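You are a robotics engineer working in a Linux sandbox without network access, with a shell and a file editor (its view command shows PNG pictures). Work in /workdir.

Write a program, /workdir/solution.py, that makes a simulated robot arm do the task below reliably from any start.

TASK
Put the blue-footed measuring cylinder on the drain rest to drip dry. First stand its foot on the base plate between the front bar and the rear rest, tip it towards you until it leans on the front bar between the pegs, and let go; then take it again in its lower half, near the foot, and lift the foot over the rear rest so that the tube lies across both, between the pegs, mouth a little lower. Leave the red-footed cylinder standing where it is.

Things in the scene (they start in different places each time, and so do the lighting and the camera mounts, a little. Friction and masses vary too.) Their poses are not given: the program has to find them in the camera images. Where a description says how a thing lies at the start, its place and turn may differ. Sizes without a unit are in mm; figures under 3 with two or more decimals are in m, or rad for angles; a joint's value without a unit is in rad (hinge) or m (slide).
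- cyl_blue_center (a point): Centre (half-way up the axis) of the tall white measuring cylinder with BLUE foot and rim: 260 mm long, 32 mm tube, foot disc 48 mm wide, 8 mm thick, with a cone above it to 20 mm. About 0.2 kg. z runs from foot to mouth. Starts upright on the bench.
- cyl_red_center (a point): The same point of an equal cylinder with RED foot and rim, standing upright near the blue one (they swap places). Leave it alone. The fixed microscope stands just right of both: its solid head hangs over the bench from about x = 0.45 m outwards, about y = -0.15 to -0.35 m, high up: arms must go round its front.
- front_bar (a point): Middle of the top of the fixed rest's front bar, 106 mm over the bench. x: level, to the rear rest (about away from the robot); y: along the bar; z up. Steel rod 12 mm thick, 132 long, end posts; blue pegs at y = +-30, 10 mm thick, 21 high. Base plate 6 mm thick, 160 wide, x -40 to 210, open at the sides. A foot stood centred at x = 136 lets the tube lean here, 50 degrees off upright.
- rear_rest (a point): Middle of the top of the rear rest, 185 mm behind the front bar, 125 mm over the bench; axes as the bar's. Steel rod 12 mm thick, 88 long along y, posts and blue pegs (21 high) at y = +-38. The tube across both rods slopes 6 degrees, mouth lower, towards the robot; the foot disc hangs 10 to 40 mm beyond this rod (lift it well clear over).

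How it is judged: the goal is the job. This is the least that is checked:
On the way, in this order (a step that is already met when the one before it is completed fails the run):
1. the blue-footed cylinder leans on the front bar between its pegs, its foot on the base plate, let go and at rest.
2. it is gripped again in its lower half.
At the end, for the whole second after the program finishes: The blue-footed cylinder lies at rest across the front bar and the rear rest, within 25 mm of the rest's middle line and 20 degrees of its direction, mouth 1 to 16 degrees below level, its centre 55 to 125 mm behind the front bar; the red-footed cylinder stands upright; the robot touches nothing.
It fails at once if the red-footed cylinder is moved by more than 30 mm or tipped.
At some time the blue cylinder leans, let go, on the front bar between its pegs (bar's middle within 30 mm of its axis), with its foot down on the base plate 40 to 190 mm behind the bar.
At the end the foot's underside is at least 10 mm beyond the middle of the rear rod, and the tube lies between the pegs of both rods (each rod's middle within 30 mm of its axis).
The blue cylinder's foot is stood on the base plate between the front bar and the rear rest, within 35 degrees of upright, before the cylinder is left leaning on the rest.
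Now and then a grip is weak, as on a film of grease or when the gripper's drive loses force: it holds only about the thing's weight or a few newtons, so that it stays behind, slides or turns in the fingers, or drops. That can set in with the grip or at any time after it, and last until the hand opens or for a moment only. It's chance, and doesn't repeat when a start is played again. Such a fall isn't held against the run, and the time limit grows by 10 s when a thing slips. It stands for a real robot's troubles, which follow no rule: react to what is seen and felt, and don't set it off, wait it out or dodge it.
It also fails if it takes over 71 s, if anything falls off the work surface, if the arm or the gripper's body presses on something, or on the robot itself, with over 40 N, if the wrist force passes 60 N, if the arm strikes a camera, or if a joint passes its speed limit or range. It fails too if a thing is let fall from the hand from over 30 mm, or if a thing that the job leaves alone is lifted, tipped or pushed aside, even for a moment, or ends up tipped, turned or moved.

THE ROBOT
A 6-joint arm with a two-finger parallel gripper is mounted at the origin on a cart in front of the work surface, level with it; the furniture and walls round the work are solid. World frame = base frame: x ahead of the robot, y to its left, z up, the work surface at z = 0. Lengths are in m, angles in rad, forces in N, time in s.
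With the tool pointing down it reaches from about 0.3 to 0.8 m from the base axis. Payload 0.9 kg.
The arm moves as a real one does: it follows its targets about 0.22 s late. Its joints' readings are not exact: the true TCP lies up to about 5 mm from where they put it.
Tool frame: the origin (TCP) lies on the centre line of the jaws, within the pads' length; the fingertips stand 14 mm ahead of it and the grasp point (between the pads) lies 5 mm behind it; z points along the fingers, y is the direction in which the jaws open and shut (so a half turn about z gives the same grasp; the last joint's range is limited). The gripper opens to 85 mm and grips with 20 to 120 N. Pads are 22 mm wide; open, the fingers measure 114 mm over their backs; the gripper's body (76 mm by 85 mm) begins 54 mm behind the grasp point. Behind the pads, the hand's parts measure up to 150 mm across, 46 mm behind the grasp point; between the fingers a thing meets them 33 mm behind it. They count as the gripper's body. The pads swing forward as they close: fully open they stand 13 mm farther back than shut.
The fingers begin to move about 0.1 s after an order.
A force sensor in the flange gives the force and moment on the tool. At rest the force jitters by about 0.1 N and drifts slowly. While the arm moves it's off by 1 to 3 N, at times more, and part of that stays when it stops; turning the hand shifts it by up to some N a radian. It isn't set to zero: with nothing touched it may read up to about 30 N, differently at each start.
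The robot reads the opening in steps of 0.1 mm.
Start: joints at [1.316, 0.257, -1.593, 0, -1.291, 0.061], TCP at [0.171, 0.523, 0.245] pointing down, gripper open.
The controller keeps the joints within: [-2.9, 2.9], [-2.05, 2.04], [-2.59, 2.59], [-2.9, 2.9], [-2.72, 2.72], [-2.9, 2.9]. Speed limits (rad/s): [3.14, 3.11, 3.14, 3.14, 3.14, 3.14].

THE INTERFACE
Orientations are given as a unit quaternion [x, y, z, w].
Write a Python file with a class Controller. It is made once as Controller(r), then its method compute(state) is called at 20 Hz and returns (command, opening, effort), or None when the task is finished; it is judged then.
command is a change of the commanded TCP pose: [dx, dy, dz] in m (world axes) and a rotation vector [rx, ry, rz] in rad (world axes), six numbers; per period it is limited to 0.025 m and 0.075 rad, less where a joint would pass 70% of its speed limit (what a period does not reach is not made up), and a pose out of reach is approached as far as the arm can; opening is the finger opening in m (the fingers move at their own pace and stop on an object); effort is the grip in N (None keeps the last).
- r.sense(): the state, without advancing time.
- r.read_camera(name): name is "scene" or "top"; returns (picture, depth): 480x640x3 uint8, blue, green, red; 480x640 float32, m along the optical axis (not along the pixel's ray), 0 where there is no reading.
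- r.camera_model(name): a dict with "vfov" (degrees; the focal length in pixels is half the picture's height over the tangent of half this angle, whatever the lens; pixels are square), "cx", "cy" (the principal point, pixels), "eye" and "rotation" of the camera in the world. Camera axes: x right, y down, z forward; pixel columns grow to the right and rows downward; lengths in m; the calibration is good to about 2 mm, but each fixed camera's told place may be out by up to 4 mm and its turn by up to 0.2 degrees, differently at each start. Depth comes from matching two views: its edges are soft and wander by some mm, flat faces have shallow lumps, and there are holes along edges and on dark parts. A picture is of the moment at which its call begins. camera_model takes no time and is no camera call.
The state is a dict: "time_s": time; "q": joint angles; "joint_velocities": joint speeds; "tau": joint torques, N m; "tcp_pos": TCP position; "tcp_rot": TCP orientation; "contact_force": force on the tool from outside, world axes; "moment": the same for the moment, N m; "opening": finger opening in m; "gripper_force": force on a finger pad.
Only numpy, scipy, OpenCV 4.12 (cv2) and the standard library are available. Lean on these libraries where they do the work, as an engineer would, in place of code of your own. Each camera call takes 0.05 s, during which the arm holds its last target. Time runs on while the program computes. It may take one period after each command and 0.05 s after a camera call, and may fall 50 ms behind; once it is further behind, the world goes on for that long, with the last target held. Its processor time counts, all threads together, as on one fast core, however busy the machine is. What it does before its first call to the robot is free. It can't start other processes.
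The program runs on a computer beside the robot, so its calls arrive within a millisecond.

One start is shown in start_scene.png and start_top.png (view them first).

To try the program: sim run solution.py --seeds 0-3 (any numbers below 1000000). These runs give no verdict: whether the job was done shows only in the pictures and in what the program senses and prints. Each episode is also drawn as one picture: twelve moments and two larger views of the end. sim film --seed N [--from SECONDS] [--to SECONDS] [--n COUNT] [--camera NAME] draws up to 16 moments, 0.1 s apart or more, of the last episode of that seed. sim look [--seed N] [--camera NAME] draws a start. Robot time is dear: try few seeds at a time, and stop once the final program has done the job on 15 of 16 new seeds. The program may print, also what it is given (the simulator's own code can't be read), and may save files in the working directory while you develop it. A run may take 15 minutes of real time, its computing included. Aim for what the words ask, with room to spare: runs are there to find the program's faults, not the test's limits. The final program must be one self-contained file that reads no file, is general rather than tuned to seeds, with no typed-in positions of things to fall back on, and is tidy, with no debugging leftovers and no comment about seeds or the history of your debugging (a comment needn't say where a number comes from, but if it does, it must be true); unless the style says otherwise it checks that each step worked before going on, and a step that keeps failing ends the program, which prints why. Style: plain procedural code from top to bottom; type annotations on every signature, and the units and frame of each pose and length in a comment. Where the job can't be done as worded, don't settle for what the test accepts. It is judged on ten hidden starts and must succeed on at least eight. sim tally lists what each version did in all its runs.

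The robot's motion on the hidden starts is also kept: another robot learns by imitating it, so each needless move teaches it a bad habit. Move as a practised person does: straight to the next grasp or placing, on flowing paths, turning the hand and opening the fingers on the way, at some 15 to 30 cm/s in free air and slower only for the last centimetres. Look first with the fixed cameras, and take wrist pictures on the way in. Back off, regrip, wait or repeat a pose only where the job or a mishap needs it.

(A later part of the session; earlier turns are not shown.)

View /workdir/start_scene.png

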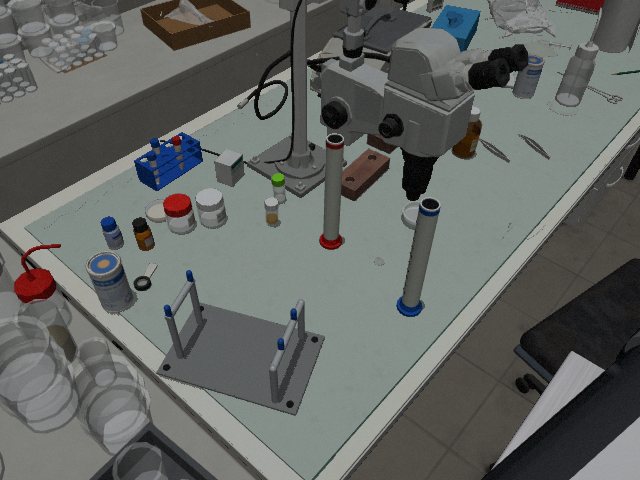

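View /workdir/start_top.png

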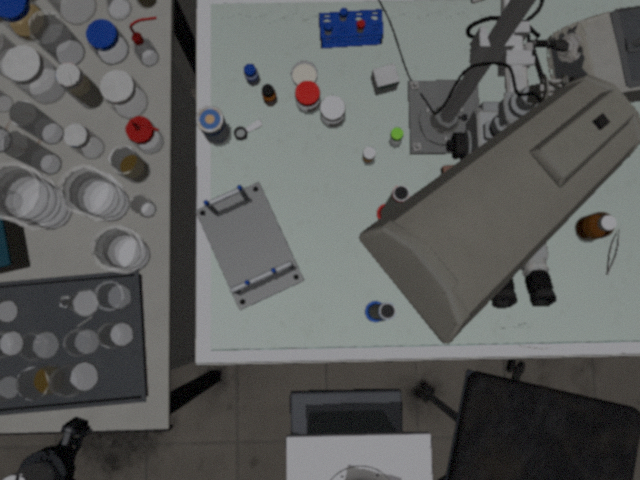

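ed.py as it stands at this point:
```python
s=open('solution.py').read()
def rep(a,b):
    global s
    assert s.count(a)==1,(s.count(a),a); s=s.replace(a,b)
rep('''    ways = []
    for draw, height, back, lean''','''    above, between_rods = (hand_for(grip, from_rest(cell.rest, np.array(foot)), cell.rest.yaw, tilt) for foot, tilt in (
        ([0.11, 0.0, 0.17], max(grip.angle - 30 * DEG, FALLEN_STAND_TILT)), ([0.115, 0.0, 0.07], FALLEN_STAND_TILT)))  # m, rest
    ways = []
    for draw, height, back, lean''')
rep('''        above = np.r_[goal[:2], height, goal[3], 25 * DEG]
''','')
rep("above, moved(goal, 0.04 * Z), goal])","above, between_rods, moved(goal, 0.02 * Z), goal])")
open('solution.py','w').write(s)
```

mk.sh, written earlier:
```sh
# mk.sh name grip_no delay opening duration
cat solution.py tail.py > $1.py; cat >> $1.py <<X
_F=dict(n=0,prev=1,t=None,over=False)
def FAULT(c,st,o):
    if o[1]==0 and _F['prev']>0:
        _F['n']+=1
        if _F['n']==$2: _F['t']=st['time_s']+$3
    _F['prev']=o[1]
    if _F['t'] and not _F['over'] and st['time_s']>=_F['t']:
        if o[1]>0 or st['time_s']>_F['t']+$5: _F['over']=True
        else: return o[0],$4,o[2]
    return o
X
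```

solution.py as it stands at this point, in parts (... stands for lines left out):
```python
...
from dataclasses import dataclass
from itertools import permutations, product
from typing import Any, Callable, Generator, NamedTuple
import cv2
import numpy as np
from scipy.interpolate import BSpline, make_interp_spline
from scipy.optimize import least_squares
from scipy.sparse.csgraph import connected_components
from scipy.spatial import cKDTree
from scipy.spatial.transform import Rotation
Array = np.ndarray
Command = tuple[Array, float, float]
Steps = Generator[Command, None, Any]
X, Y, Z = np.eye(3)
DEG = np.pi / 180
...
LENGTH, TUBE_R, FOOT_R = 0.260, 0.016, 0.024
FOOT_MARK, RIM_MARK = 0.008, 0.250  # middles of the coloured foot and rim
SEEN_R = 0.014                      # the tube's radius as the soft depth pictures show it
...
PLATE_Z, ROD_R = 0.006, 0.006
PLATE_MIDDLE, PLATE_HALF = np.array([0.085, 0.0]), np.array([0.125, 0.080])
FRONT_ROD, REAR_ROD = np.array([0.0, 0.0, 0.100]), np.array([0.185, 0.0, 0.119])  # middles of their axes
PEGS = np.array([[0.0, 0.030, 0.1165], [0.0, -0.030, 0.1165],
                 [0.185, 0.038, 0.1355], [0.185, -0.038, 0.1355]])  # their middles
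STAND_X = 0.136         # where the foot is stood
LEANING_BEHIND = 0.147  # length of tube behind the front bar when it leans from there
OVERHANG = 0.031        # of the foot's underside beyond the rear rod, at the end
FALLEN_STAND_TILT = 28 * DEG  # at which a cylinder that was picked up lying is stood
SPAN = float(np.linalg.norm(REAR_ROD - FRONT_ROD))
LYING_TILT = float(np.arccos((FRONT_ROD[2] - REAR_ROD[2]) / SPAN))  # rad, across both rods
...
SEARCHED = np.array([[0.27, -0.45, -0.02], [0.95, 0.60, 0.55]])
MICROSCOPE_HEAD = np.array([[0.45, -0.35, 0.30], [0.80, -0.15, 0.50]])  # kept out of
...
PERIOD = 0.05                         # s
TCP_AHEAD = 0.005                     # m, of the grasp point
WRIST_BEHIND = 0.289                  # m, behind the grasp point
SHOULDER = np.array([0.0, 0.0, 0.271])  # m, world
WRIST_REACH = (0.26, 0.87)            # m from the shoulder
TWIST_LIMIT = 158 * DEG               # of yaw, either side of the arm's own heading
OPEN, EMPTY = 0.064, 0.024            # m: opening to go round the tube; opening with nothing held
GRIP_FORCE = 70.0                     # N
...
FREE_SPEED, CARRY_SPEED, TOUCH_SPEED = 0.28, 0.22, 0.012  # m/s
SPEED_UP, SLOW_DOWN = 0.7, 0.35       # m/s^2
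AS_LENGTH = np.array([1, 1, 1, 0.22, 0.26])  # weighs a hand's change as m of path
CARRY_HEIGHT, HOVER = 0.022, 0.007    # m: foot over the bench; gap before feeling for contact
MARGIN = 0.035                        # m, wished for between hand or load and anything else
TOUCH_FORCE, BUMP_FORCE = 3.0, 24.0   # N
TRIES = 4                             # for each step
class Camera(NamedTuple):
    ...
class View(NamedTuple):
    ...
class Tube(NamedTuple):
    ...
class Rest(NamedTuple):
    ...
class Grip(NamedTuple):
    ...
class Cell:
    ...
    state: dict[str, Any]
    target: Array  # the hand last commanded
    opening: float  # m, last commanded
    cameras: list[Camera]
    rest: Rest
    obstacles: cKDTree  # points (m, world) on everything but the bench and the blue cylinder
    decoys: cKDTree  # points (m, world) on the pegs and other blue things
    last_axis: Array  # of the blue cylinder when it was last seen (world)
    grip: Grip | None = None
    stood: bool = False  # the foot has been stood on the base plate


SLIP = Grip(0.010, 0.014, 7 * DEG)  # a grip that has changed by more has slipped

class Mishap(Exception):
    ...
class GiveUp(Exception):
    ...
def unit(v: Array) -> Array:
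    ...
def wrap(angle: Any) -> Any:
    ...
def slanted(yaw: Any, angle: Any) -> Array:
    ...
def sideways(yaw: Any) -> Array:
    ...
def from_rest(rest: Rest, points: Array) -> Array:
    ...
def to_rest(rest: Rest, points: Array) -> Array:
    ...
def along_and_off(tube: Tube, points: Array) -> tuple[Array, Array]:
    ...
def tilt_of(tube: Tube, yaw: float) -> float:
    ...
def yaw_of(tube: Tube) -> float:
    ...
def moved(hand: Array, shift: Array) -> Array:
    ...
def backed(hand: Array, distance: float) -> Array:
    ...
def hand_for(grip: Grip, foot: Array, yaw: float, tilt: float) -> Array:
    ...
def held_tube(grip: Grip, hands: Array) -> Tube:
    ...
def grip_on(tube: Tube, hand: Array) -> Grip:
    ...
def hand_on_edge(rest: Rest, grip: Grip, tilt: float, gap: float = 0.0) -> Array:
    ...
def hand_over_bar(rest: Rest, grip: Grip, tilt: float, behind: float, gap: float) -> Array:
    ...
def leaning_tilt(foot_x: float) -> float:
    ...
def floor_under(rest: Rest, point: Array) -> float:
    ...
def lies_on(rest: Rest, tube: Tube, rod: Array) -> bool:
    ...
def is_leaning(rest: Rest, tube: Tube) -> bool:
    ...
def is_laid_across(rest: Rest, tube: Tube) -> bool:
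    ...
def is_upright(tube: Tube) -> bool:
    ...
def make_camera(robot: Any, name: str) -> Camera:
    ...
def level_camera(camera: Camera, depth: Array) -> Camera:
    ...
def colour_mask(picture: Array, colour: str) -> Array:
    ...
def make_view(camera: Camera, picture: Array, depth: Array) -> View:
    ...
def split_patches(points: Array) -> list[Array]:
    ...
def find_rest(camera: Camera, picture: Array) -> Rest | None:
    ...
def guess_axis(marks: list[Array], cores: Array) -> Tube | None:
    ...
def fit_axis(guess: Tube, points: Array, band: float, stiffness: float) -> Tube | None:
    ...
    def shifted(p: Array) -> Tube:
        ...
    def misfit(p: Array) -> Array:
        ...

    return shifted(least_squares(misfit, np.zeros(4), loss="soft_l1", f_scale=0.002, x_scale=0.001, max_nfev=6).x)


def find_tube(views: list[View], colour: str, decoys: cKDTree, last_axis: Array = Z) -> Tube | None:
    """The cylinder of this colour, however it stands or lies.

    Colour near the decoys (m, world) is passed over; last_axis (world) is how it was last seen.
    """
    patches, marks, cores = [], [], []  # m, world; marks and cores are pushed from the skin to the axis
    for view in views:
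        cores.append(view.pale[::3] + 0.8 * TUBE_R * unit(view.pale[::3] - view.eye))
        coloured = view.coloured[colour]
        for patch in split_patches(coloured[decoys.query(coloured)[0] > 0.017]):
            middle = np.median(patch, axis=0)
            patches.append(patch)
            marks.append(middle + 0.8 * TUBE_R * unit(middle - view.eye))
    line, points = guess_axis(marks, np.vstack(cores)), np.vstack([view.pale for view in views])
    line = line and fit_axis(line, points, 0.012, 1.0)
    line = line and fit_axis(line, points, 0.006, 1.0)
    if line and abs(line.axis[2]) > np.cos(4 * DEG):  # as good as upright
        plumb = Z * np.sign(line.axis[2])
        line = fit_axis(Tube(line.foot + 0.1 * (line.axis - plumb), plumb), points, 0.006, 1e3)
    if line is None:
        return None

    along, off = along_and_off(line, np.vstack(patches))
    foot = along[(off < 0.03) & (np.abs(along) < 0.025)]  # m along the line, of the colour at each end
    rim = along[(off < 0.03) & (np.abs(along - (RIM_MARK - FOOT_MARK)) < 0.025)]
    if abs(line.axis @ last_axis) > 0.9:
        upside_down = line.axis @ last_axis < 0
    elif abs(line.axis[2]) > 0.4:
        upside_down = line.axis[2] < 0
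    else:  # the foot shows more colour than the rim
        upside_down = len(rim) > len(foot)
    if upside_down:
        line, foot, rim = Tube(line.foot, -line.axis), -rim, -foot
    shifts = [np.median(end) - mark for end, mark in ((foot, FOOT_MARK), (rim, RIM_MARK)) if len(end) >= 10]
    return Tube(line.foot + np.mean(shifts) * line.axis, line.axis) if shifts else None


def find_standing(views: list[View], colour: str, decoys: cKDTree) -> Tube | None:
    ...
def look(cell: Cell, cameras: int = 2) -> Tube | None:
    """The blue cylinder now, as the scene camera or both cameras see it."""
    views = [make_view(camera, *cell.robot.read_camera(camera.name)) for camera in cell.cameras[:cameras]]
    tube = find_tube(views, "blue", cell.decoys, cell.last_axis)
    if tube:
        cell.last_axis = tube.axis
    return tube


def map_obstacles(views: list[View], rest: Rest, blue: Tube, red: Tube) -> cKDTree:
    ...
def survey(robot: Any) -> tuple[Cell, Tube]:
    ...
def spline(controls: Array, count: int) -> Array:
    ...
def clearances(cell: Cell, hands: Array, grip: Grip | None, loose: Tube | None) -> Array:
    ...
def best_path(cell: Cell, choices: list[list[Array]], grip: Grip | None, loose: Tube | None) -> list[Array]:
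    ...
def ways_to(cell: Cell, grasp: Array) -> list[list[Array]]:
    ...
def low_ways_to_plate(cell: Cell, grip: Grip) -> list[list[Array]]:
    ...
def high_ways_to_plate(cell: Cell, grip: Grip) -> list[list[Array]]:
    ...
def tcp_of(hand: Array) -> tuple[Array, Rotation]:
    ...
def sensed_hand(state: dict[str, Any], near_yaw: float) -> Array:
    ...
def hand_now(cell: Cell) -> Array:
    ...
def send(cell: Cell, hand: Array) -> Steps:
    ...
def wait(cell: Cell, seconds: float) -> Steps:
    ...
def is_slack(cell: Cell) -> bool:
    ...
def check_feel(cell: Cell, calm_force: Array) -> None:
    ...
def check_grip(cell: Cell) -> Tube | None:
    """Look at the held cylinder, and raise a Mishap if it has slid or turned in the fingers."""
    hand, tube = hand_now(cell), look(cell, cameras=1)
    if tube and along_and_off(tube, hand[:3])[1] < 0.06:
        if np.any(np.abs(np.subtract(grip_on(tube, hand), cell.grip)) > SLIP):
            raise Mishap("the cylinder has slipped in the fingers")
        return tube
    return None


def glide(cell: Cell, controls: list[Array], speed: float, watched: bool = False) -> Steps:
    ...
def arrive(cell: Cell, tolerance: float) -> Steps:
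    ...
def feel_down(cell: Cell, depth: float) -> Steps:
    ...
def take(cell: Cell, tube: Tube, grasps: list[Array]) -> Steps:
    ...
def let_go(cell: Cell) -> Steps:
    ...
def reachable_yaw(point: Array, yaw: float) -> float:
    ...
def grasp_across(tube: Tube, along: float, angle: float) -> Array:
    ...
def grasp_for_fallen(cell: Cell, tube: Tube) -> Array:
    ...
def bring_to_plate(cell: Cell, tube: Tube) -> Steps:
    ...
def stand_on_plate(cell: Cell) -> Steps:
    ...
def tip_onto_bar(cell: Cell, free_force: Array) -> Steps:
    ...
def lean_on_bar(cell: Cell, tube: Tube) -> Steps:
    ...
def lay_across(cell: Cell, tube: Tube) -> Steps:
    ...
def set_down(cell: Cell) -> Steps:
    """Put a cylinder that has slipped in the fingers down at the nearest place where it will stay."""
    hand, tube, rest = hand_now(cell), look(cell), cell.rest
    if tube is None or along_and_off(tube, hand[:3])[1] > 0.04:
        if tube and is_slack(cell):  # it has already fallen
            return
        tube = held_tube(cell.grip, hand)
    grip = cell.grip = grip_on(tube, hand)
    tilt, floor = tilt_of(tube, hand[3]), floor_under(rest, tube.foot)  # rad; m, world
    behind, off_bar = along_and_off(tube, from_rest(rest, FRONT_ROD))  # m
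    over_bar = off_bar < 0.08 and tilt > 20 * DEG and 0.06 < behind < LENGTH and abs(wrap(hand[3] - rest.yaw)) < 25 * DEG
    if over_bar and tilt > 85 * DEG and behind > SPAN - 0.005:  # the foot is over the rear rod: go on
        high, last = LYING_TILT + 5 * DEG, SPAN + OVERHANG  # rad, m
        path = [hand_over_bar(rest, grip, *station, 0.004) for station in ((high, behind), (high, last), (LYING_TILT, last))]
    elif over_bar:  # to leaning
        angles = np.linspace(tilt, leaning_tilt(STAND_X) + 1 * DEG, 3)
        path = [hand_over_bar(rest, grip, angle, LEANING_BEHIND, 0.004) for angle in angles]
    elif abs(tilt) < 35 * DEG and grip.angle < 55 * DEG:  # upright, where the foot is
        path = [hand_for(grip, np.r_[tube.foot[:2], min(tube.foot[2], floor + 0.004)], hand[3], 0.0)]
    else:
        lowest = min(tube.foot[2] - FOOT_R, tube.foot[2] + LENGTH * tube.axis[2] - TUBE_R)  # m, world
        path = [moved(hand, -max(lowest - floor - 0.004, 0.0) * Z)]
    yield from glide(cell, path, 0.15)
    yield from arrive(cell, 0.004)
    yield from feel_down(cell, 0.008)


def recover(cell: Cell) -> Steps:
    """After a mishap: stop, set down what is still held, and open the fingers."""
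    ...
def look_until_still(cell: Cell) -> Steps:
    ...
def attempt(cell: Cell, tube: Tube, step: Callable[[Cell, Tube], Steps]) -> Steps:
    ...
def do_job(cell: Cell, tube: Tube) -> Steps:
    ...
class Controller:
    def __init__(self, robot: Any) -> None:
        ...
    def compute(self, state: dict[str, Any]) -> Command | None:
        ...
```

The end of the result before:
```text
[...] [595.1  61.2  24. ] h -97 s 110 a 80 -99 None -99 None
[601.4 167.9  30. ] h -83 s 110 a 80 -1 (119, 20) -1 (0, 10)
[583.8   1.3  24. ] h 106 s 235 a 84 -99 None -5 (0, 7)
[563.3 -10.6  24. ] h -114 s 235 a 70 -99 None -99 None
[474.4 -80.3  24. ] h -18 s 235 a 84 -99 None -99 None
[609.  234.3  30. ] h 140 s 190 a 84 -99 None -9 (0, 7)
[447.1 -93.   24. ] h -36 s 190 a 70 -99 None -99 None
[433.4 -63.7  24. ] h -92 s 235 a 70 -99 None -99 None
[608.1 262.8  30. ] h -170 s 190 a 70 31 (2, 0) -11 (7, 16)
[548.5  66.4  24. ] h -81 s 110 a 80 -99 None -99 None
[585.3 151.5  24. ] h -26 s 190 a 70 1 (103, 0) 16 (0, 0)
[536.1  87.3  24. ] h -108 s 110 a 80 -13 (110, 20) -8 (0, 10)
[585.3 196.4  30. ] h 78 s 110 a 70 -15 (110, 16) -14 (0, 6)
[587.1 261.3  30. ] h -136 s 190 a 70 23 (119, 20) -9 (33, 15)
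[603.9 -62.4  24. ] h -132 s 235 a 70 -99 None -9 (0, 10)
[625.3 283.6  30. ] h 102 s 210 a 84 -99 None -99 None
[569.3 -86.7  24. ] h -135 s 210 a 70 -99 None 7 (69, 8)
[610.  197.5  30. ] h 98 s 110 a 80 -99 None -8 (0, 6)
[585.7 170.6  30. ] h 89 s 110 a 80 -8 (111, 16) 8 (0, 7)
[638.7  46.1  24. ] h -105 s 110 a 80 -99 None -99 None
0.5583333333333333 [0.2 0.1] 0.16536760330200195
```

```bash
cd /workdir; rm logs/*; sh mk.sh fb 1 2.0 0.0325 99; sh mk.sh fc 1 2.0 0.07 0.8; sim run fc.py --seeds 12,17; sim run fb.py --seeds 11
```

```text
seed 12: ran (22.76 s, 0.06 s of it while the program computed)
  peaks (forces smoothed over 0.04 s; joint_speed as a share of its limit): {'wrist_N': 16.26, 'joint_speed': 0.38}
  printed:
    rest [472.1 218.1   0. ] 23.0
    3.41 take [  38.7 -226.1    3.1] tilt 0.0 yaw -98.1
    5.71 set_down [  75.6 -141.    14.8] tilt 0.0 yaw 138.7
    6.41-6.91 feel_down True dz -4.4 tilt 0.1
    5.71-6.91 set_down  dz -12.4 tilt 0.1
    In lean_on_bar: the grip has gone slack.
    7.26 look_until_still [  75.2 -143.5    1.6] tilt 0.0 yaw -112.2
    7.51 look_until_still [  74.5 -143.6    1.6] tilt 0.0 yaw -140.0
    7.96 take [  74.6 -143.3    2. ] tilt 0.0 yaw -104.2
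       hover [ 5.1 -0.2 -0.6 -0.3]
    10.76-11.36 feel_down True dz -3.4 tilt 0.1
    11.36-14.16 tip_onto_bar  dz -79.1 tilt 53.7
    14.51 attempt [134.1  -0.4  25.1] tilt 52.3 yaw -0.0
    16.56 take [132.    0.3  22. ] tilt 50.8 yaw 0.5
       hover [ 1.3 -0.6  2.4  1. ]
    19.31-20.11 feel_down True dz -5.9 tilt 96.0
    20.46 attempt [215.2  -2.  144.4] tilt 95.5 yaw -0.4
    21.36 do_job [215.1  -1.2 144.6] tilt 95.5 yaw -0.1
    Done: the blue cylinder lies across the drain rest.
    watch max [ 5.2  1.5  3.9 23.9] 16 q range [  14.3  -13.  -138.4  -18.9 -105.9  -64.8] [ 75.4  45.6 -48.5   1.3 -20.7  21. ]
seed 17: ran (25.49 s, 0.19 s of it while the program computed)
  peaks (forces smoothed over 0.04 s; joint_speed as a share of its limit): {'wrist_N': 12.12, 'joint_speed': 0.46}
  printed:
    rest [501.6 171.8   0. ] 26.5
    3.42 take [-127.1 -185.2    2.3] tilt 0.0 yaw -110.8
    6.12 set_down [  13.9 -143.4    8.6] tilt 17.1 yaw -127.6
    6.12-6.12 set_down  dz 0.0 tilt 0.1
    In lean_on_bar: the grip has gone slack.
    6.27 look_until_still [  16.3 -140.2   14.8] tilt 30.9 yaw -124.1
    6.52 look_until_still [  28.1 -125.4   30.7] tilt 91.5 yaw -123.3
    6.77 look_until_still [  26.6 -125.5   26.5] tilt 90.7 yaw -124.0
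    10.27 take [  25.9 -125.5   24.6] tilt 90.1 yaw -123.9
       hover [ 3.7  1.3  0.4 -1. ]
    15.49-16.14 feel_down True dz -5.9 tilt 28.1
    16.14-17.79 tip_onto_bar  dz -19.1 tilt 50.9
    18.14 attempt [133.2   0.9  27.9] tilt 52.7 yaw 0.6
    19.54 take [133.6   1.2  27.7] tilt 52.9 yaw 0.7
       hover [ 1.8 -0.6  3.3  0.1]
    22.24-22.84 feel_down True dz -4.1 tilt 95.8
    23.19 attempt [214.2  -0.7 145. ] tilt 95.9 yaw -0.2
    24.09 do_job [214.6  -0.5 144.2] tilt 95.4 yaw -0.0
    Done: the blue cylinder lies across the drain rest.
    watch max [4.6 1.3 3.7 7.1] 27 q range [   9.4   -1.6 -113.6  -20.4 -116.3  -70.9] [ 75.4  61.8 -44.6  11.3 -22.4 134.2]
seed 12 drawn, picture: /workdir/pics/film_27_12.png
seed 17 drawn, picture: /workdir/pics/film_27_17.png
2 run
seed 11: stopped at 16.76 s: the force at the wrist passed 60 N (16.76 s, 0.17 s of it while the program computed)
  peaks (forces smoothed over 0.04 s; joint_speed as a share of its limit): {'wrist_N': 60.11, 'joint_speed': 0.39}
  printed:
    rest [461.3 189.6   0. ] 20.7
    3.26 take [ -75.2 -193.5    1.1] tilt 0.0 yaw -145.5
    5.96 set_down [  39.4 -114.     7.3] tilt 14.5 yaw -157.7
    5.96-5.96 set_down  dz 0.0 tilt 0.3
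    In lean_on_bar: the grip has gone slack.
    6.36 look_until_still [  65.3 -115.1   48.2] tilt 97.1 yaw -166.1
    6.61 look_until_still [  71.5 -141.1   23. ] tilt 91.2 yaw -166.5
    6.86 look_until_still [  75.4 -157.3   24. ] tilt 91.3 yaw -165.6
    7.11 look_until_still [  76.4 -159.7   23.4] tilt 91.1 yaw -165.8
    11.06 take [  75.3 -159.2   24.4] tilt 91.7 yaw -166.5
    14.72 check_grip None
    15.02 watch [-121.8 -179.7  -16.8    1.5]
    15.42 set_down [-11.1  40.6 296. ] tilt 114.3 yaw 115.8
    While setting down: the hand has run into something.
seed 11 drawn, picture: /workdir/pics/film_28_11.png
1 run
```

```bash
cd /workdir; sim film --seed 11 --from 10.5 --to 16.7 --n 12
```

View /workdir/pics/part_1_11.png

```text
picture: /workdir/pics/part_1_11.png
```

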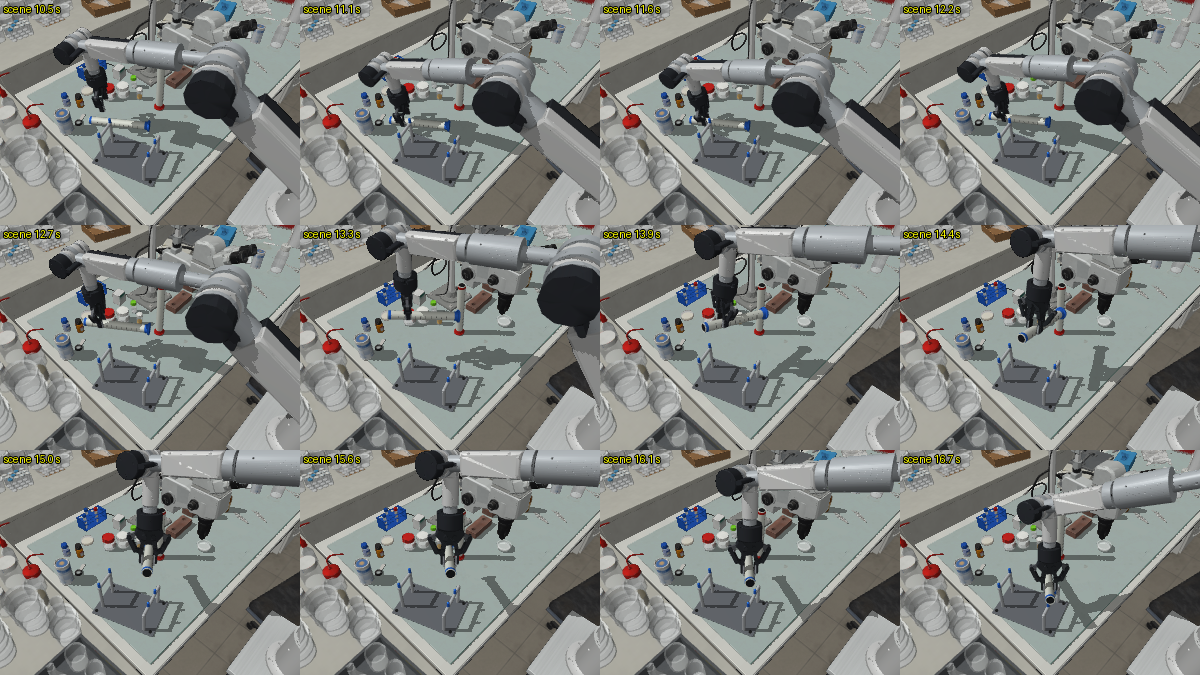

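```bash
cd /workdir; cat > ed.py <<'E'
s=open('solution.py').read()
def rep(a,b):
    global s
    assert s.count(a)==1,(s.count(a),a); s=s.replace(a,b)
rep('''    tube = find_tube(views, "blue", cell.decoys, cell.last_axis)
''','''    if cell.grip:
        cell.last_axis = held_tube(cell.grip, cell.target).axis
    tube = find_tube(views, "blue", cell.decoys, cell.last_axis)
''')
rep("last_axis (world) is how it was last seen.","last_axis (world) is how it was last known to lie.")
rep("when it was last seen (world)","as last known (world)")
rep("abs(line.axis @ last_axis) > 0.9","abs(line.axis @ last_axis) > 0.85")
rep('''    hand, tube = hand_now(cell), look(cell, cameras=1)
    if tube and along''','''    hand, tube = hand_now(cell), look(cell, cameras=1)
    end_on = held_tube(cell.grip, hand).axis @ unit(cell.cameras[0].eye - hand[:3]) > 0.9  # too short to measure
    if tube and not end_on and along''')
rep('''        lowest = min(tube.foot[2] - FOOT_R, tube.foot[2] + LENGTH * tube.axis[2] - TUBE_R)  # m, world
        path = [moved(hand, -max(lowest - floor - 0.004, 0.0) * Z)]
    yield from glide(cell, path, 0.15)
    yield from arrive(cell, 0.004)
    yield from feel_down(cell, 0.008)
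''','''        lowest = min(tube.foot[2] - FOOT_R, tube.foot[2] + LENGTH * tube.axis[2] - TUBE_R)  # m, world
        hands = np.linspace(hand, moved(hand, -max(lowest - floor - 0.004, 0.0) * Z), 60)
        near = np.flatnonzero(clearances(cell, hands, grip, None).min(axis=1) < 0.012)
        path = [hands[near[0] if len(near) else -1]]
        depth += path[0][2] - hands[-1, 2]
    yield from glide(cell, path, 0.15)
    yield from arrive(cell, 0.004)
    yield from feel_down(cell, depth)
''')
rep('''    else:
        lowest = min''','''    else:  # straight down, feeling the way from where anything comes near
        lowest = min''')
rep('''    over_bar = off_bar''','''    depth = 0.008  # m, to be felt down after the path
    over_bar = off_bar''')
open('solution.py','w').write(s)
E
python3 ed.py; sh mk.sh fb 1 2.0 0.0325 99;  sim run fb.py --seeds 11; cat -n solution.py | sed -n '395,900p'; awk 'length>120{print FILENAME": "FNR}' solution.py
```

```text
seed 11: ran (29.07 s, 0.17 s of it while the program computed)
  peaks (forces smoothed over 0.04 s; joint_speed as a share of its limit): {'wrist_N': 18.71, 'joint_speed': 0.39}
  printed:
    rest [461.3 189.6   0. ] 20.7
    3.27 take [ -75.2 -192.8    1.5] tilt 0.0 yaw 164.2
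    5.97 set_down [  37.7 -113.8    7. ] tilt 15.2 yaw -158.6
    5.97-5.97 set_down  dz 0.0 tilt 0.3
    In lean_on_bar: the grip has gone slack.
    6.37 look_until_still [  65.2 -114.8   47.9] tilt 97.1 yaw -166.3
    6.62 look_until_still [  70.2 -139.4   22.5] tilt 90.8 yaw -167.4
    6.87 look_until_still [  74.4 -157.4   23.7] tilt 91.2 yaw -165.7
    7.12 look_until_still [  75.  -159.5   22.9] tilt 90.9 yaw -165.8
    11.07 take [  74.9 -159.4   23.9] tilt 91.6 yaw -166.0
    14.72 check_grip None
    16.23 watch [-6.1  0.4  5.  -0.5]
    16.52 watch [-6.5  1.4  5.2 -1.4]
    16.82 watch [-6.4  1.5  7.3 -1.1]
       hover [-4.4  0.4  5.1 -1.2]
    17.43-18.52 feel_down True dz -11.3 tilt 28.0
    18.52-20.77 tip_onto_bar  dz -42.1 tilt 54.0
    21.12 attempt [131.5  -2.1  25.9] tilt 51.7 yaw 0.9
    22.62 take [131.7  -5.1  27.7] tilt 52.0 yaw -0.5
       hover [ 0.1 -0.1 -1.7  2. ]
    25.38-26.43 feel_down True dz -9.0 tilt 96.1
    26.77 attempt [213.3  -2.2 145.7] tilt 95.9 yaw -0.5
    27.68 do_job [213.6  -1.7 145.7] tilt 96.1 yaw -0.4
    Done: the blue cylinder lies across the drain rest.
    watch max [6.5 1.5 7.3 2.3] 30 q range [  11.9   -0.1 -120.   -19.  -129.8  -62.2] [ 75.4  61.3 -43.2  15.4 -20.1 162. ]
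seed 11 drawn, picture: /workdir/pics/film_29_11.png
1 run
   395	    return Tube(line.foot + np.mean(shifts) * line.axis, line.axis) if shifts else None
   396	
   397	
   398	def find_standing(views: list[View], colour: str, decoys: cKDTree) -> Tube | None:
   399	    """The cylinder of this colour that stands on the bench, from the scene camera alone if it is clear there."""
   400	    for chosen in (views[:1], views):
   401	        tube = find_tube(chosen, colour, decoys)
   402	        if tube and is_upright(tube) and abs(tube.foot[2]) < 0.012:
   403	            return tube._replace(foot=tube.foot * [1, 1, 0])
   404	    return None
   405	
   406	
   407	def look(cell: Cell, cameras: int = 2) -> Tube | None:
   408	    """The blue cylinder now, as the scene camera or both cameras see it."""
   409	    views = [make_view(camera, *cell.robot.read_camera(camera.name)) for camera in cell.cameras[:cameras]]
   410	    if cell.grip:
   411	        cell.last_axis = held_tube(cell.grip, cell.target).axis
   412	    tube = find_tube(views, "blue", cell.decoys, cell.last_axis)
   413	    if tube:
   414	        cell.last_axis = tube.axis
   415	    return tube
   416	
   417	
   418	def map_obstacles(views: list[View], rest: Rest, blue: Tube, red: Tube) -> cKDTree:
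   419	    """Points (m, world) on all that is seen, with models for the rest, the red cylinder and the microscope."""
   420	    points = np.vstack([view.points for view in views])
   421	    keep = np.any(np.abs(to_rest(rest, points)[:, :2] - PLATE_MIDDLE) > PLATE_HALF + 0.02, axis=1)
   422	    for tube in (blue, red):
   423	        keep &= along_and_off(tube, points)[1] > 0.05
   424	    cubes = np.ravel_multi_index(((points[keep] - SEARCHED[0]) / 0.01).astype(int).T, (128, 128, 128))
   425	    _, first, count = np.unique(cubes, return_index=True, return_counts=True)
   426	    parts = [points[keep][first[count >= 5]]]  # one point for each well-filled 10 mm cube
   427	
   428	    frame = [PEGS - 0.005 * Z, PEGS + 0.005 * Z]  # m, rest: along the axes of the pegs, rods and posts
   429	    for (rod, half), side in product(((FRONT_ROD, 0.066), (REAR_ROD, 0.038)), (-1, 1)):
   430	        end = rod + side * half * Y
   431	        frame += [np.linspace(rod, end, 8), np.linspace(end, end * [1, 1, 0], 13)]
   432	    parts += [from_rest(rest, np.vstack(frame) + ROD_R * outwards) for outwards in (X, -X, Y, -Y, Z)]
   433	    ring = slanted(np.arange(8) * np.pi / 4, np.full(8, np.pi / 2))
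   434	    parts += [red.foot + FOOT_R * ring] + [red.foot + height * Z + TUBE_R * ring for height in np.linspace(0, LENGTH, 27)]
   435	    parts.append(np.array(list(product(*np.linspace(*MICROSCOPE_HEAD, 14).T))))
   436	    return cKDTree(np.vstack(parts))
   437	
   438	
   439	def survey(robot: Any) -> tuple[Cell, Tube]:
   440	    """Take the first pictures and find everything in them."""
   441	    cameras = [make_camera(robot, name) for name in ("scene", "top")]
   442	    frames = [robot.read_camera(camera.name) for camera in cameras]
   443	    cameras = [level_camera(camera, depth) for camera, (_, depth) in zip(cameras, frames)]
   444	    sightings = [find_rest(camera, picture) for camera, (picture, _) in zip(cameras, frames)]
   445	    found = [seen for seen in sightings if seen]
   446	    if not found:
   447	        raise GiveUp("the drain rest is not to be seen")
   448	    rest = Rest(np.mean([seen.origin for seen in found], axis=0), float(np.mean([seen.yaw for seen in found])))
   449	    # Each camera's place is a little out: shift them until they agree on the rest.
   450	    cameras = [camera._replace(eye=camera.eye + rest.origin - seen.origin) if seen else camera
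   451	               for camera, seen in zip(cameras, sightings)]
   452	    views = [make_view(camera, *frame) for camera, frame in zip(cameras, frames)]
   453	    pegs = cKDTree(from_rest(rest, PEGS))
   454	    blue, red = (find_standing(views, colour, pegs) for colour in ("blue", "red"))
   455	    if blue is None or red is None:
   456	        raise GiveUp("the two cylinders are not both to be seen")
   457	    other_blue = np.vstack([view.coloured["blue"] for view in views])  # m, world
   458	    other_blue = other_blue[(along_and_off(blue, other_blue)[1] > 0.06) & (pegs.query(other_blue)[0] > 0.06)]
   459	    state = robot.sense()
   460	    return Cell(robot, state, sensed_hand(state, 0.0), state["opening"], cameras, rest,
   461	                map_obstacles(views, rest, blue, red), cKDTree(np.vstack([pegs.data, other_blue])), blue.axis), blue
   462	
   463	
   464	# ---------------------------------------------------------------- choosing paths
   465	
   466	def spline(controls: Array, count: int) -> Array:
   467	    """Hands along the smooth path from the first control hand to the last, drawn by those between."""
   468	    degree = min(3, len(controls) - 1)
   469	    knots = np.r_[np.zeros(degree), np.linspace(0, 1, len(controls) - degree + 1), np.ones(degree)]
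   470	    return BSpline(knots, controls, degree)(np.linspace(0, 1, count))
   471	
   472	
   473	def clearances(cell: Cell, hands: Array, grip: Grip | None, loose: Tube | None) -> Array:
   474	    """The room (m) round balls that cover the hand and the held cylinder: a row of them for each hand."""
   475	    half = TUBE_R if grip else OPEN / 2
   476	    # Behind the grasp point, to its side, radius (m): fingers and knuckles, then body and wrist.
   477	    pairs = [(-0.008, half + 0.008, 0.011), (0.012, half + 0.008, 0.012), (0.046, half + 0.018, 0.020)]
   478	    balls = np.array([(back, sign * side, radius) for back, side, radius in pairs for sign in (-1, 1)]
   479	                     + [(0.085, 0, 0.048), (0.14, 0, 0.048), (0.2, 0, 0.045), (WRIST_BEHIND, 0, 0.085)])
   480	    yaw, lean, radii = hands[:, 3], hands[:, 4], balls[:, 2]
   481	    centres = (hands[:, None, :3] + balls[:, :1] * slanted(yaw, lean)[:, None]
   482	               + balls[:, 1:2] * sideways(yaw)[:, None])  # m, world
   483	    stretch = np.linalg.norm(centres[:, -1] - SHOULDER, axis=1)
   484	    room = [np.minimum(stretch - WRIST_REACH[0], WRIST_REACH[1] - stretch)[:, None]]
   485	    if loose:  # the fingers are meant to come close to it
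   486	        along, off = along_and_off(loose, centres)
   487	        room.append(2.5 * (np.hypot(np.maximum(off - TUBE_R, 0), along - np.clip(along, 0, LENGTH)) - radii))
   488	    if grip:
   489	        held, stations = held_tube(grip, hands), np.linspace(0.004, LENGTH - 0.01, 10)  # m along the tube
   490	        centres = np.hstack([centres, held.foot[:, None] + stations[:, None] * held.axis[:, None]])
   491	        radii = np.r_[radii, FOOT_R, np.full(9, TUBE_R)]
   492	    room.append(cell.obstacles.query(centres, distance_upper_bound=0.085 + MARGIN)[0] - radii)
   493	    return np.hstack(room)
   494	
   495	
   496	def best_path(cell: Cell, choices: list[list[Array]], grip: Grip | None, loose: Tube | None) -> list[Array]:
   497	    """Of these lists of control hands, each starting from the target, the one that is short and keeps clear."""
   498	    paths = np.array([spline(np.array([cell.target, *controls]), 5 * len(choices[0]) + 5) for controls in choices])
   499	    lengths = np.linalg.norm(np.diff(paths, axis=1) * AS_LENGTH, axis=2)  # m
   500	    room = clearances(cell, paths[:, 1:].reshape(-1, 5), grip, loose).reshape(*lengths.shape, -1)
   501	    crowding = (np.maximum(1 - room / MARGIN, 0) ** 4).sum(axis=2)
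   502	    best = int(np.argmin((lengths * (1 + 20 * crowding)).sum(axis=1)))
   503	    if room[best].min() < -0.015:
   504	        raise Mishap("there is no clear way for the hand")
   505	    return choices[best]
   506	
   507	
   508	def ways_to(cell: Cell, grasp: Array) -> list[list[Array]]:
   509	    """Paths up, over and along the fingers down to a grasp; a straight one if it is at hand."""
   510	    start, entry = cell.target, backed(grasp, 0.07)
   511	    if np.linalg.norm((grasp - start) * AS_LENGTH) < 0.04:
   512	        return [[grasp]]
   513	    ways = []
   514	    for height in {min(max(start[2], entry[2]) + rise, 0.37) for rise in (0.025, 0.06, 0.14, 0.3)}:  # m, world
   515	        over = [start + (backed(grasp, 0.1) - start) * [part, part, 0, turned, turned]
   516	                for part, turned in ((0.0, 0.0), (0.35, 0.4), (0.85, 0.9))]
   517	        ways.append([moved(hand, (height - start[2]) * Z) for hand in over] + [entry, grasp])
   518	    return ways
   519	
   520	
   521	def low_ways_to_plate(cell: Cell, grip: Grip) -> list[list[Array]]:
   522	    """Paths that carry the upright cylinder just over the bench and in at an open side of the rest."""
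   523	    start, goal = cell.target, hand_on_edge(cell.rest, grip, 0.0, HOVER)
   524	    over = moved(goal, (CARRY_HEIGHT - PLATE_Z - HOVER) * Z)
   525	    side = np.sign(to_rest(cell.rest, start[:3])[1])
   526	    ways = [[(start + over) / 2, over, goal]]
   527	    for door_x, part, swerve in product((0.06, 0.09, 0.12), (0.15, 0.5), (-0.16, -0.1, -0.05, 0.0, 0.05, 0.1, 0.16)):
   528	        door = np.r_[from_rest(cell.rest, np.array([door_x, side * 0.07, over[2]])), over[3:]]  # x, y: m, rest
   529	        aside = swerve * np.cross(Z, unit(door[:3] - start[:3]))  # m, world
   530	        ways.append([moved(start + part * (door - start), aside), (door + start) / 2 + (door - start) / 4
   531	                     + np.r_[aside / 3, 0, 0], door, over, goal])
   532	    return ways
   533	
   534	
   535	def high_ways_to_plate(cell: Cell, grip: Grip) -> list[list[Array]]:
   536	    """Paths that draw a fallen cylinder free, raise it, turn it and bring its foot down on the plate."""
   537	    start, goal = cell.target, hand_on_edge(cell.rest, grip, FALLEN_STAND_TILT, HOVER)
   538	    along, beside = slanted(start[3], np.pi / 2), sideways(start[3])
   539	    draws = [0 * X, *(length * along for length in (-0.22, -0.12, -0.05, 0.06, 0.15)),
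   540	             *(length * beside for length in (-0.1, -0.04, 0.04, 0.1))]  # m, world
   541	    above, between_rods = (hand_for(grip, from_rest(cell.rest, np.array(foot)), cell.rest.yaw, tilt) for foot, tilt in (
   542	        ([0.11, 0.0, 0.17], max(grip.angle - 30 * DEG, FALLEN_STAND_TILT)), ([0.115, 0.0, 0.07], FALLEN_STAND_TILT)))  # m, rest
   543	    ways = []
   544	    for draw, height, back, lean in product(draws, (0.24, 0.34), (0.0, 0.1), (0.0, 25 * DEG)):  # m, m, m, rad
   545	        free = moved(start, draw + 0.015 * Z)
   546	        up = np.r_[free[:2], height, free[3], lean]
   547	        between = moved((up + above) / 2, -back * X)
   548	        ways.append([moved(start, 0.015 * Z), free, moved(free, 0.03 * Z), moved(free, 0.14 * Z), up, between,
   549	                     above, between_rods, moved(goal, 0.02 * Z), goal])
   550	    return ways
   551	
   552	
   553	# ---------------------------------------------------------------- moving
   554	
   555	def tcp_of(hand: Array) -> tuple[Array, Rotation]:
   556	    """The TCP's position (m, world) and orientation (world)."""
   557	    return backed(hand, -TCP_AHEAD)[:3], Rotation.from_euler("ZYX", [hand[3], hand[4], np.pi])
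   558	
   559	
   560	def sensed_hand(state: dict[str, Any], near_yaw: float) -> Array:
   561	    yaw, lean, _ = Rotation.from_quat(state["tcp_rot"]).as_euler("ZYX")
   562	    return backed(np.r_[state["tcp_pos"], near_yaw + wrap(yaw - near_yaw), lean], TCP_AHEAD)
   563	
   564	
   565	def hand_now(cell: Cell) -> Array:
   566	    return sensed_hand(cell.state, cell.target[3])
   567	
   568	
   569	def send(cell: Cell, hand: Array) -> Steps:
   570	    """Spend one period commanding this hand, or as much of the way to it as a period allows."""
   571	    change = hand - cell.target
   572	    hand = cell.target + change / max(1, np.linalg.norm(change[:3]) / 0.024, np.linalg.norm(change[3:]) / 0.072)
   573	    (old_position, old_turn), (position, turn) = tcp_of(cell.target), tcp_of(hand)
   574	    cell.target = hand
   575	    yield np.r_[position - old_position, (turn * old_turn.inv()).as_rotvec()], cell.opening, GRIP_FORCE
   576	
   577	
   578	def wait(cell: Cell, seconds: float) -> Steps:
   579	    for _ in range(round(seconds / PERIOD)):
   580	        yield from send(cell, cell.target)
   581	
   582	
   583	def is_slack(cell: Cell) -> bool:
   584	    return cell.state["gripper_force"] < GRIP_FORCE / 4
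   585	
   586	
   587	def check_feel(cell: Cell, calm_force: Array) -> None:
   588	    """Raise a Mishap if the fingers have lost their load or the force (N, world) has left its calm value."""
   589	    if cell.grip and cell.state["opening"] < EMPTY:
   590	        raise Mishap("the cylinder has left the fingers")
   591	    if np.linalg.norm(cell.state["contact_force"] - calm_force) > BUMP_FORCE:
   592	        raise Mishap("the hand has run into something")
   593	
   594	
   595	def check_grip(cell: Cell) -> Tube | None:
   596	    """Look at the held cylinder, and raise a Mishap if it has slid or turned in the fingers."""
   597	    hand, tube = hand_now(cell), look(cell, cameras=1)
   598	    end_on = held_tube(cell.grip, hand).axis @ unit(cell.cameras[0].eye - hand[:3]) > 0.9  # too short to measure
   599	    if tube and not end_on and along_and_off(tube, hand[:3])[1] < 0.06:
   600	        if np.any(np.abs(np.subtract(grip_on(tube, hand), cell.grip)) > SLIP):
   601	            raise Mishap("the cylinder has slipped in the fingers")
< truncated lines 238-286 >
...         yield from send(cell, np.r_[cell.target[:2], hand_now(cell)[2] + 0.0005, cell.target[3:]])
   651	            return True
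   652	    return False
   653	
   654	
   655	def take(cell: Cell, tube: Tube, grasps: list[Array]) -> Steps:
   656	    """Go to the best of these grasps (hands), check that the cylinder has stayed put, and close the fingers."""
   657	    cell.opening = OPEN
   658	    yield from glide(cell, best_path(cell, [way for grasp in grasps for way in ways_to(cell, grasp)], None, tube),
   659	                     FREE_SPEED)
   660	    seen, grip = look(cell, cameras=1), grip_on(tube, cell.target)
   661	    if seen and np.linalg.norm(seen.foot + grip.along * seen.axis - tube.foot - grip.along * tube.axis) > 0.012:
   662	        raise Mishap("the cylinder has moved before it was gripped")
   663	    yield from arrive(cell, 0.004)
   664	    cell.opening = 0.0
   665	    for _ in range(20):
   666	        yield from send(cell, cell.target)
   667	        if cell.state["gripper_force"] > GRIP_FORCE / 2 or cell.state["opening"] < EMPTY:
   668	            break
   669	    if not EMPTY < cell.state["opening"] < 2 * TUBE_R + 0.006:
   670	        raise Mishap("the fingers have not closed on the tube")
   671	    cell.grip = grip
   672	
   673	
   674	def let_go(cell: Cell) -> Steps:
   675	    cell.grip, cell.opening = None, OPEN
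   676	    for _ in range(20):
   677	        yield from send(cell, cell.target)
   678	        if cell.state["opening"] > OPEN - 0.004:
   679	            return
   680	    raise GiveUp("the fingers do not open")
   681	
   682	
   683	# ---------------------------------------------------------------- the steps of the job
   684	
   685	def reachable_yaw(point: Array, yaw: float) -> float:
   686	    """The nearest yaw (rad, world) to which the last joint can turn the hand at a point (m, world)."""
   687	    heading = np.arctan2(point[1], point[0])
   688	    return float(heading + np.clip(wrap(yaw - heading), -TWIST_LIMIT, TWIST_LIMIT))
   689	
   690	
   691	def grasp_across(tube: Tube, along: float, angle: float) -> Array:
   692	    """The hand that grips a slanting or lying tube from above, a length (m) from its foot."""
   693	    point = tube.foot + along * tube.axis  # m, world
   694	    point[2] = max(point[2], 0.028)  # keeps the fingertips off the bench
   695	    yaw = reachable_yaw(point, yaw_of(tube))
   696	    return np.r_[point, yaw, angle - tilt_of(tube, yaw)]
   697	
   698	
   699	def grasp_for_fallen(cell: Cell, tube: Tube) -> Array:
   700	    """The first hand with room round it, or the roomiest, of those that will stay clear of the pegs in tipping."""
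   701	    choices = [*product((70, 84), (0.19, 0.21, 0.235)), (92, 0.21), (92, 0.235), (70, 0.11), (80, 0.11)]
   702	    grasps = np.array([grasp_across(tube, along, angle * DEG) for angle, along in choices])  # degrees, m
   703	    stands = np.array([hand_on_edge(cell.rest, grip_on(tube, grasp), FALLEN_STAND_TILT) for grasp in grasps])
   704	    room = np.hstack([clearances(cell, hands, None, None) for hands in (grasps, stands)]).min(axis=1)  # m
   705	    return grasps[np.argmax(np.minimum(room, 0.014))]
   706	
   707	
   708	def bring_to_plate(cell: Cell, tube: Tube) -> Steps:
   709	    """Take the cylinder near its mouth and bring its foot to just over the standing place."""
   710	    if is_upright(tube):
   711	        # The wrist leans away from the robot at the rest, so that the tipping keeps it within reach.
   712	        point = tube.foot + (LENGTH - 0.021) * tube.axis  # m, world
   713	        yaws = [cell.target[3], *(cell.rest.yaw + np.arange(-20, 90, 20) * DEG)]
   714	        yield from take(cell, tube, [np.r_[point, yaw, 20 * DEG] for yaw in yaws])
   715	        rise = max(CARRY_HEIGHT - tube.foot[2], 0.016)  # m
   716	        yield from glide(cell, [moved(cell.target, rise * Z)], CARRY_SPEED)
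   717	        path = best_path(cell, low_ways_to_plate(cell, cell.grip), cell.grip, None)
   718	        yield from arrive(cell, 0.008)
   719	        check_grip(cell)
   720	    else:
   721	        yield from take(cell, tube, [grasp_for_fallen(cell, tube)])
   722	        path = best_path(cell, high_ways_to_plate(cell, cell.grip), cell.grip, None)
   723	    yield from glide(cell, path, CARRY_SPEED, watched=True)
   724	
   725	
   726	def stand_on_plate(cell: Cell) -> Steps:
   727	    """Line the held cylinder up with the pegs and set its foot down; returns the force (N, world) before that."""
   728	    yield from arrive(cell, 0.004)
   729	    hand, tube = hand_now(cell), check_grip(cell)
   730	    if tube is None:
   731	        raise Mishap("the held cylinder is not to be seen")
   732	    # The jaws centre the tube, so any sideways offset is one between cameras and arm: take it out.
   733	    side = sideways(cell.rest.yaw)
   734	    shift = side * np.clip((hand[:3] - tube.foot - 0.17 * tube.axis) @ side, -0.01, 0.01)  # m, world
   735	    cell.cameras = [camera._replace(eye=camera.eye + shift) for camera in cell.cameras]
   736	    cell.rest = cell.rest._replace(origin=cell.rest.origin + shift)
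   737	    yield from send(cell, moved(cell.target, shift))
   738	    free_force = cell.state["contact_force"]
   739	    if not (yield from feel_down(cell, HOVER + 0.008)):
   740	        raise Mishap("the foot is not felt to meet the plate")
   741	    cell.stood = True
   742	    return free_force
   743	
   744	
   745	def tip_onto_bar(cell: Cell, free_force: Array) -> Steps:
   746	    """Roll the cylinder over the edge of its foot, pressing lightly on the plate, until it meets the front bar."""
   747	    first, meets = cell.grip.angle - cell.target[4], leaning_tilt(STAND_X)  # rad of tilt
   748	    creep = 5 * DEG  # rad/s
   749	    seconds = 0.7 + (meets - first) / (45 * DEG)
   750	    sweep = make_interp_spline([0, seconds], [first, meets - 1 * DEG], bc_type=([(1, 0.0)], [(1, creep)]))
   751	    lift = cell.target[2] - hand_on_edge(cell.rest, cell.grip, first)[2]  # m, over the plate as modelled
   752	    lowest, calm_moment = lift - 0.009, 0.0
   753	    for clock in np.arange(PERIOD, seconds + 6 * DEG / creep, PERIOD):
   754	        moment = cell.state["moment"] @ sideways(cell.rest.yaw)  # N m; the bar's push lowers it
   755	        if cell.grip.angle - hand_now(cell)[4] < meets - 1.5 * DEG:
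   756	            borne = cell.state["contact_force"][2] - free_force[2]  # N, by the plate
   757	            lift = max(lift + np.interp(borne, [1.5, 3.0, 6.0, 18.0], [-0.0003, 0.0, 0.0, 0.0004]), lowest)
   758	            calm_moment = moment
   759	        elif moment < calm_moment - 0.2:
   760	            yield from send(cell, hand_now(cell))
   761	            return
   762	        else:
   763	            calm_moment = max(calm_moment, moment)
   764	        tilt = float(sweep(min(clock, seconds))) + creep * max(clock - seconds, 0)
   765	        yield from send(cell, hand_on_edge(cell.rest, cell.grip, tilt, lift))
   766	        check_feel(cell, free_force)
   767	
   768	
   769	def lean_on_bar(cell: Cell, tube: Tube) -> Steps:
   770	    """First step: stand the cylinder on the plate, tip it onto the front bar and let go."""
   771	    yield from bring_to_plate(cell, tube)
   772	    free_force = yield from stand_on_plate(cell)
   773	    yield from tip_onto_bar(cell, free_force)
   774	    yield from let_go(cell)
   775	
   776	
   777	def lay_across(cell: Cell, tube: Tube) -> Steps:
   778	    """Second step: take the tube near its foot, swing the foot up and back over the rear rod, and lay it down."""
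   779	    rest, tilt = cell.rest, tilt_of(tube, cell.rest.yaw)
   780	    behind = float(along_and_off(tube, from_rest(rest, FRONT_ROD))[0])  # m of tube behind the front bar
   781	    # Gripped this far (m) from the foot, the hand clears the rear rod now and at the end.
   782	    along = float(np.clip(behind - 0.11 if tilt < 85 * DEG else behind - SPAN + 0.045, 0.074, 0.12))
   783	    yield from take(cell, tube, [grasp_across(tube, along, 70 * DEG)])
   784	    swung, high, last = min(behind, LEANING_BEHIND), LYING_TILT + 8 * DEG, SPAN + OVERHANG  # m, rad, m
   785	    if tilt < 85 * DEG:  # the foot comes up in front of the rear rod
   786	        stations = [(tilt + 4 * DEG, swung), ((tilt + high) / 2, swung), (high - 6 * DEG, swung), (high, swung)]
   787	    else:
   788	        stations = [(high, behind)]
   789	    stations += [(high, (stations[-1][1] + last) / 2), (high, last), (LYING_TILT + 1 * DEG, last)]
   790	    path = [hand_over_bar(rest, cell.grip, *station, 0.009) for station in stations]
   791	    path = [moved(cell.target, 0.008 * Z), *path, hand_over_bar(rest, cell.grip, LYING_TILT, last, HOVER)]
   792	    yield from glide(cell, path, CARRY_SPEED, watched=True)
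   793	    yield from arrive(cell, 0.004)
   794	    check_grip(cell)
   795	    yield from feel_down(cell, HOVER + 0.006)
   796	    yield from let_go(cell)
   797	
   798	
   799	def set_down(cell: Cell) -> Steps:
   800	    """Put a cylinder that has slipped in the fingers down at the nearest place where it will stay."""
   801	    hand, tube, rest = hand_now(cell), look(cell), cell.rest
   802	    if tube is None or along_and_off(tube, hand[:3])[1] > 0.04:
   803	        if tube and is_slack(cell):  # it has already fallen
   804	            return
   805	        tube = held_tube(cell.grip, hand)
   806	    grip = cell.grip = grip_on(tube, hand)
   807	    tilt, floor = tilt_of(tube, hand[3]), floor_under(rest, tube.foot)  # rad; m, world
   808	    behind, off_bar = along_and_off(tube, from_rest(rest, FRONT_ROD))  # m
   809	    depth = 0.008  # m, to be felt down after the path
   810	    over_bar = off_bar < 0.08 and tilt > 20 * DEG and 0.06 < behind < LENGTH and abs(wrap(hand[3] - rest.yaw)) < 25 * DEG
   811	    if over_bar and tilt > 85 * DEG and behind > SPAN - 0.005:  # the foot is over the rear rod: go on
   812	        high, last = LYING_TILT + 5 * DEG, SPAN + OVERHANG  # rad, m
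   813	        path = [hand_over_bar(rest, grip, *station, 0.004) for station in ((high, behind), (high, last), (LYING_TILT, last))]
   814	    elif over_bar:  # to leaning
   815	        angles = np.linspace(tilt, leaning_tilt(STAND_X) + 1 * DEG, 3)
   816	        path = [hand_over_bar(rest, grip, angle, LEANING_BEHIND, 0.004) for angle in angles]
   817	    elif abs(tilt) < 35 * DEG and grip.angle < 55 * DEG:  # upright, where the foot is
   818	        path = [hand_for(grip, np.r_[tube.foot[:2], min(tube.foot[2], floor + 0.004)], hand[3], 0.0)]
   819	    else:  # straight down, feeling the way from where anything comes near
   820	        lowest = min(tube.foot[2] - FOOT_R, tube.foot[2] + LENGTH * tube.axis[2] - TUBE_R)  # m, world
   821	        hands = np.linspace(hand, moved(hand, -max(lowest - floor - 0.004, 0.0) * Z), 60)
   822	        near = np.flatnonzero(clearances(cell, hands, grip, None).min(axis=1) < 0.012)
   823	        path = [hands[near[0] if len(near) else -1]]
   824	        depth += path[0][2] - hands[-1, 2]
   825	    yield from glide(cell, path, 0.15)
   826	    yield from arrive(cell, 0.004)
   827	    yield from feel_down(cell, depth)
   828	
   829	
   830	def recover(cell: Cell) -> Steps:
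   831	    """After a mishap: stop, set down what is still held, and open the fingers."""
   832	    stop = hand_now(cell) + 0.3 * (cell.target - hand_now(cell))
   833	    for _ in range(7):
   834	        yield from send(cell, stop)
   835	    if cell.grip and cell.state["opening"] > EMPTY:
   836	        try:
   837	            yield from set_down(cell)
   838	        except Mishap as mishap:
   839	            print(f"While setting down: {mishap}.")
   840	            yield from send(cell, hand_now(cell))
   841	    yield from let_go(cell)
   842	
   843	
   844	def look_until_still(cell: Cell) -> Steps:
   845	    """Return the cylinder once it has come to rest; raise the hand if it is in the way of the cameras."""
   846	    before = None
   847	    for count in range(24):
   848	        tube = look(cell)
   849	        if tube and before and np.linalg.norm(np.r_[tube.foot - before.foot, 0.1 * (tube.axis - before.axis)]) < 0.005:
   850	            return tube
   851	        if tube is None and count in (2, 8):
   852	            clear = np.r_[cell.target[:2] * (1.0 if count == 2 else 0.7), max(cell.target[2], 0.34), cell.target[3:]]
   853	            yield from glide(cell, [backed(cell.target, 0.04), clear], FREE_SPEED)
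   854	        before = tube
   855	        yield from wait(cell, 0.15)
   856	    raise GiveUp("the blue cylinder is not to be seen at rest")
   857	
   858	
   859	def attempt(cell: Cell, tube: Tube, step: Callable[[Cell, Tube], Steps]) -> Steps:
   860	    """Try a step; returns the cylinder as it lies afterwards, let go, and what went wrong, if anything."""
   861	    try:
   862	        yield from step(cell, tube)
   863	        seen = look(cell)
   864	        if seen and (is_leaning if step is lean_on_bar else is_laid_across)(cell.rest, seen):
   865	            return seen, ""
   866	        trouble = "the cylinder does not lie as it should"
   867	    except Mishap as mishap:
   868	        trouble = str(mishap)
   869	        yield from recover(cell)
   870	    print(f"In {step.__name__}: {trouble}.")
   871	    return (yield from look_until_still(cell)), trouble
   872	
   873	
   874	def do_job(cell: Cell, tube: Tube) -> Steps:
   875	    """Do the step that the cylinder's pose calls for, until it lies across the rest with the hand away."""
   876	    leaned, tries, trouble = False, {lean_on_bar: 0, lay_across: 0}, ""
   877	    while True:
   878	        leaned = leaned or (cell.stood and is_leaning(cell.rest, tube))
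   879	        if tries[lay_across] and is_laid_across(cell.rest, tube):
   880	            yield from glide(cell, [backed(cell.target, 0.07)], FREE_SPEED)
   881	            tube = look(cell) or (yield from look_until_still(cell))
   882	            if is_laid_across(cell.rest, tube):
   883	                print("Done: the blue cylinder lies across the drain rest.")
   884	                return
   885	        step = lay_across if leaned and lies_on(cell.rest, tube, FRONT_ROD) else lean_on_bar
   886	        if tries[step] == TRIES:
   887	            raise GiveUp(f"{step.__name__} has been tried {TRIES} times; last, {trouble or 'its result was lost again'}")
   888	        tries[step] += 1
   889	        tube, trouble = yield from attempt(cell, tube, step)
   890	
   891	
   892	class Controller:
   893	    def __init__(self, robot: Any) -> None:
   894	        self.robot = robot
   895	        self.cell: Cell | None = None
   896	        self.steps: Steps | None = None
   897	
   898	    def compute(self, state: dict[str, Any]) -> Command | None:
   899	        try:
   900	            if self.cell is None:
solution.py: 434
solution.py: 542
solution.py: 810
solution.py: 813
solution.py: 887
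```

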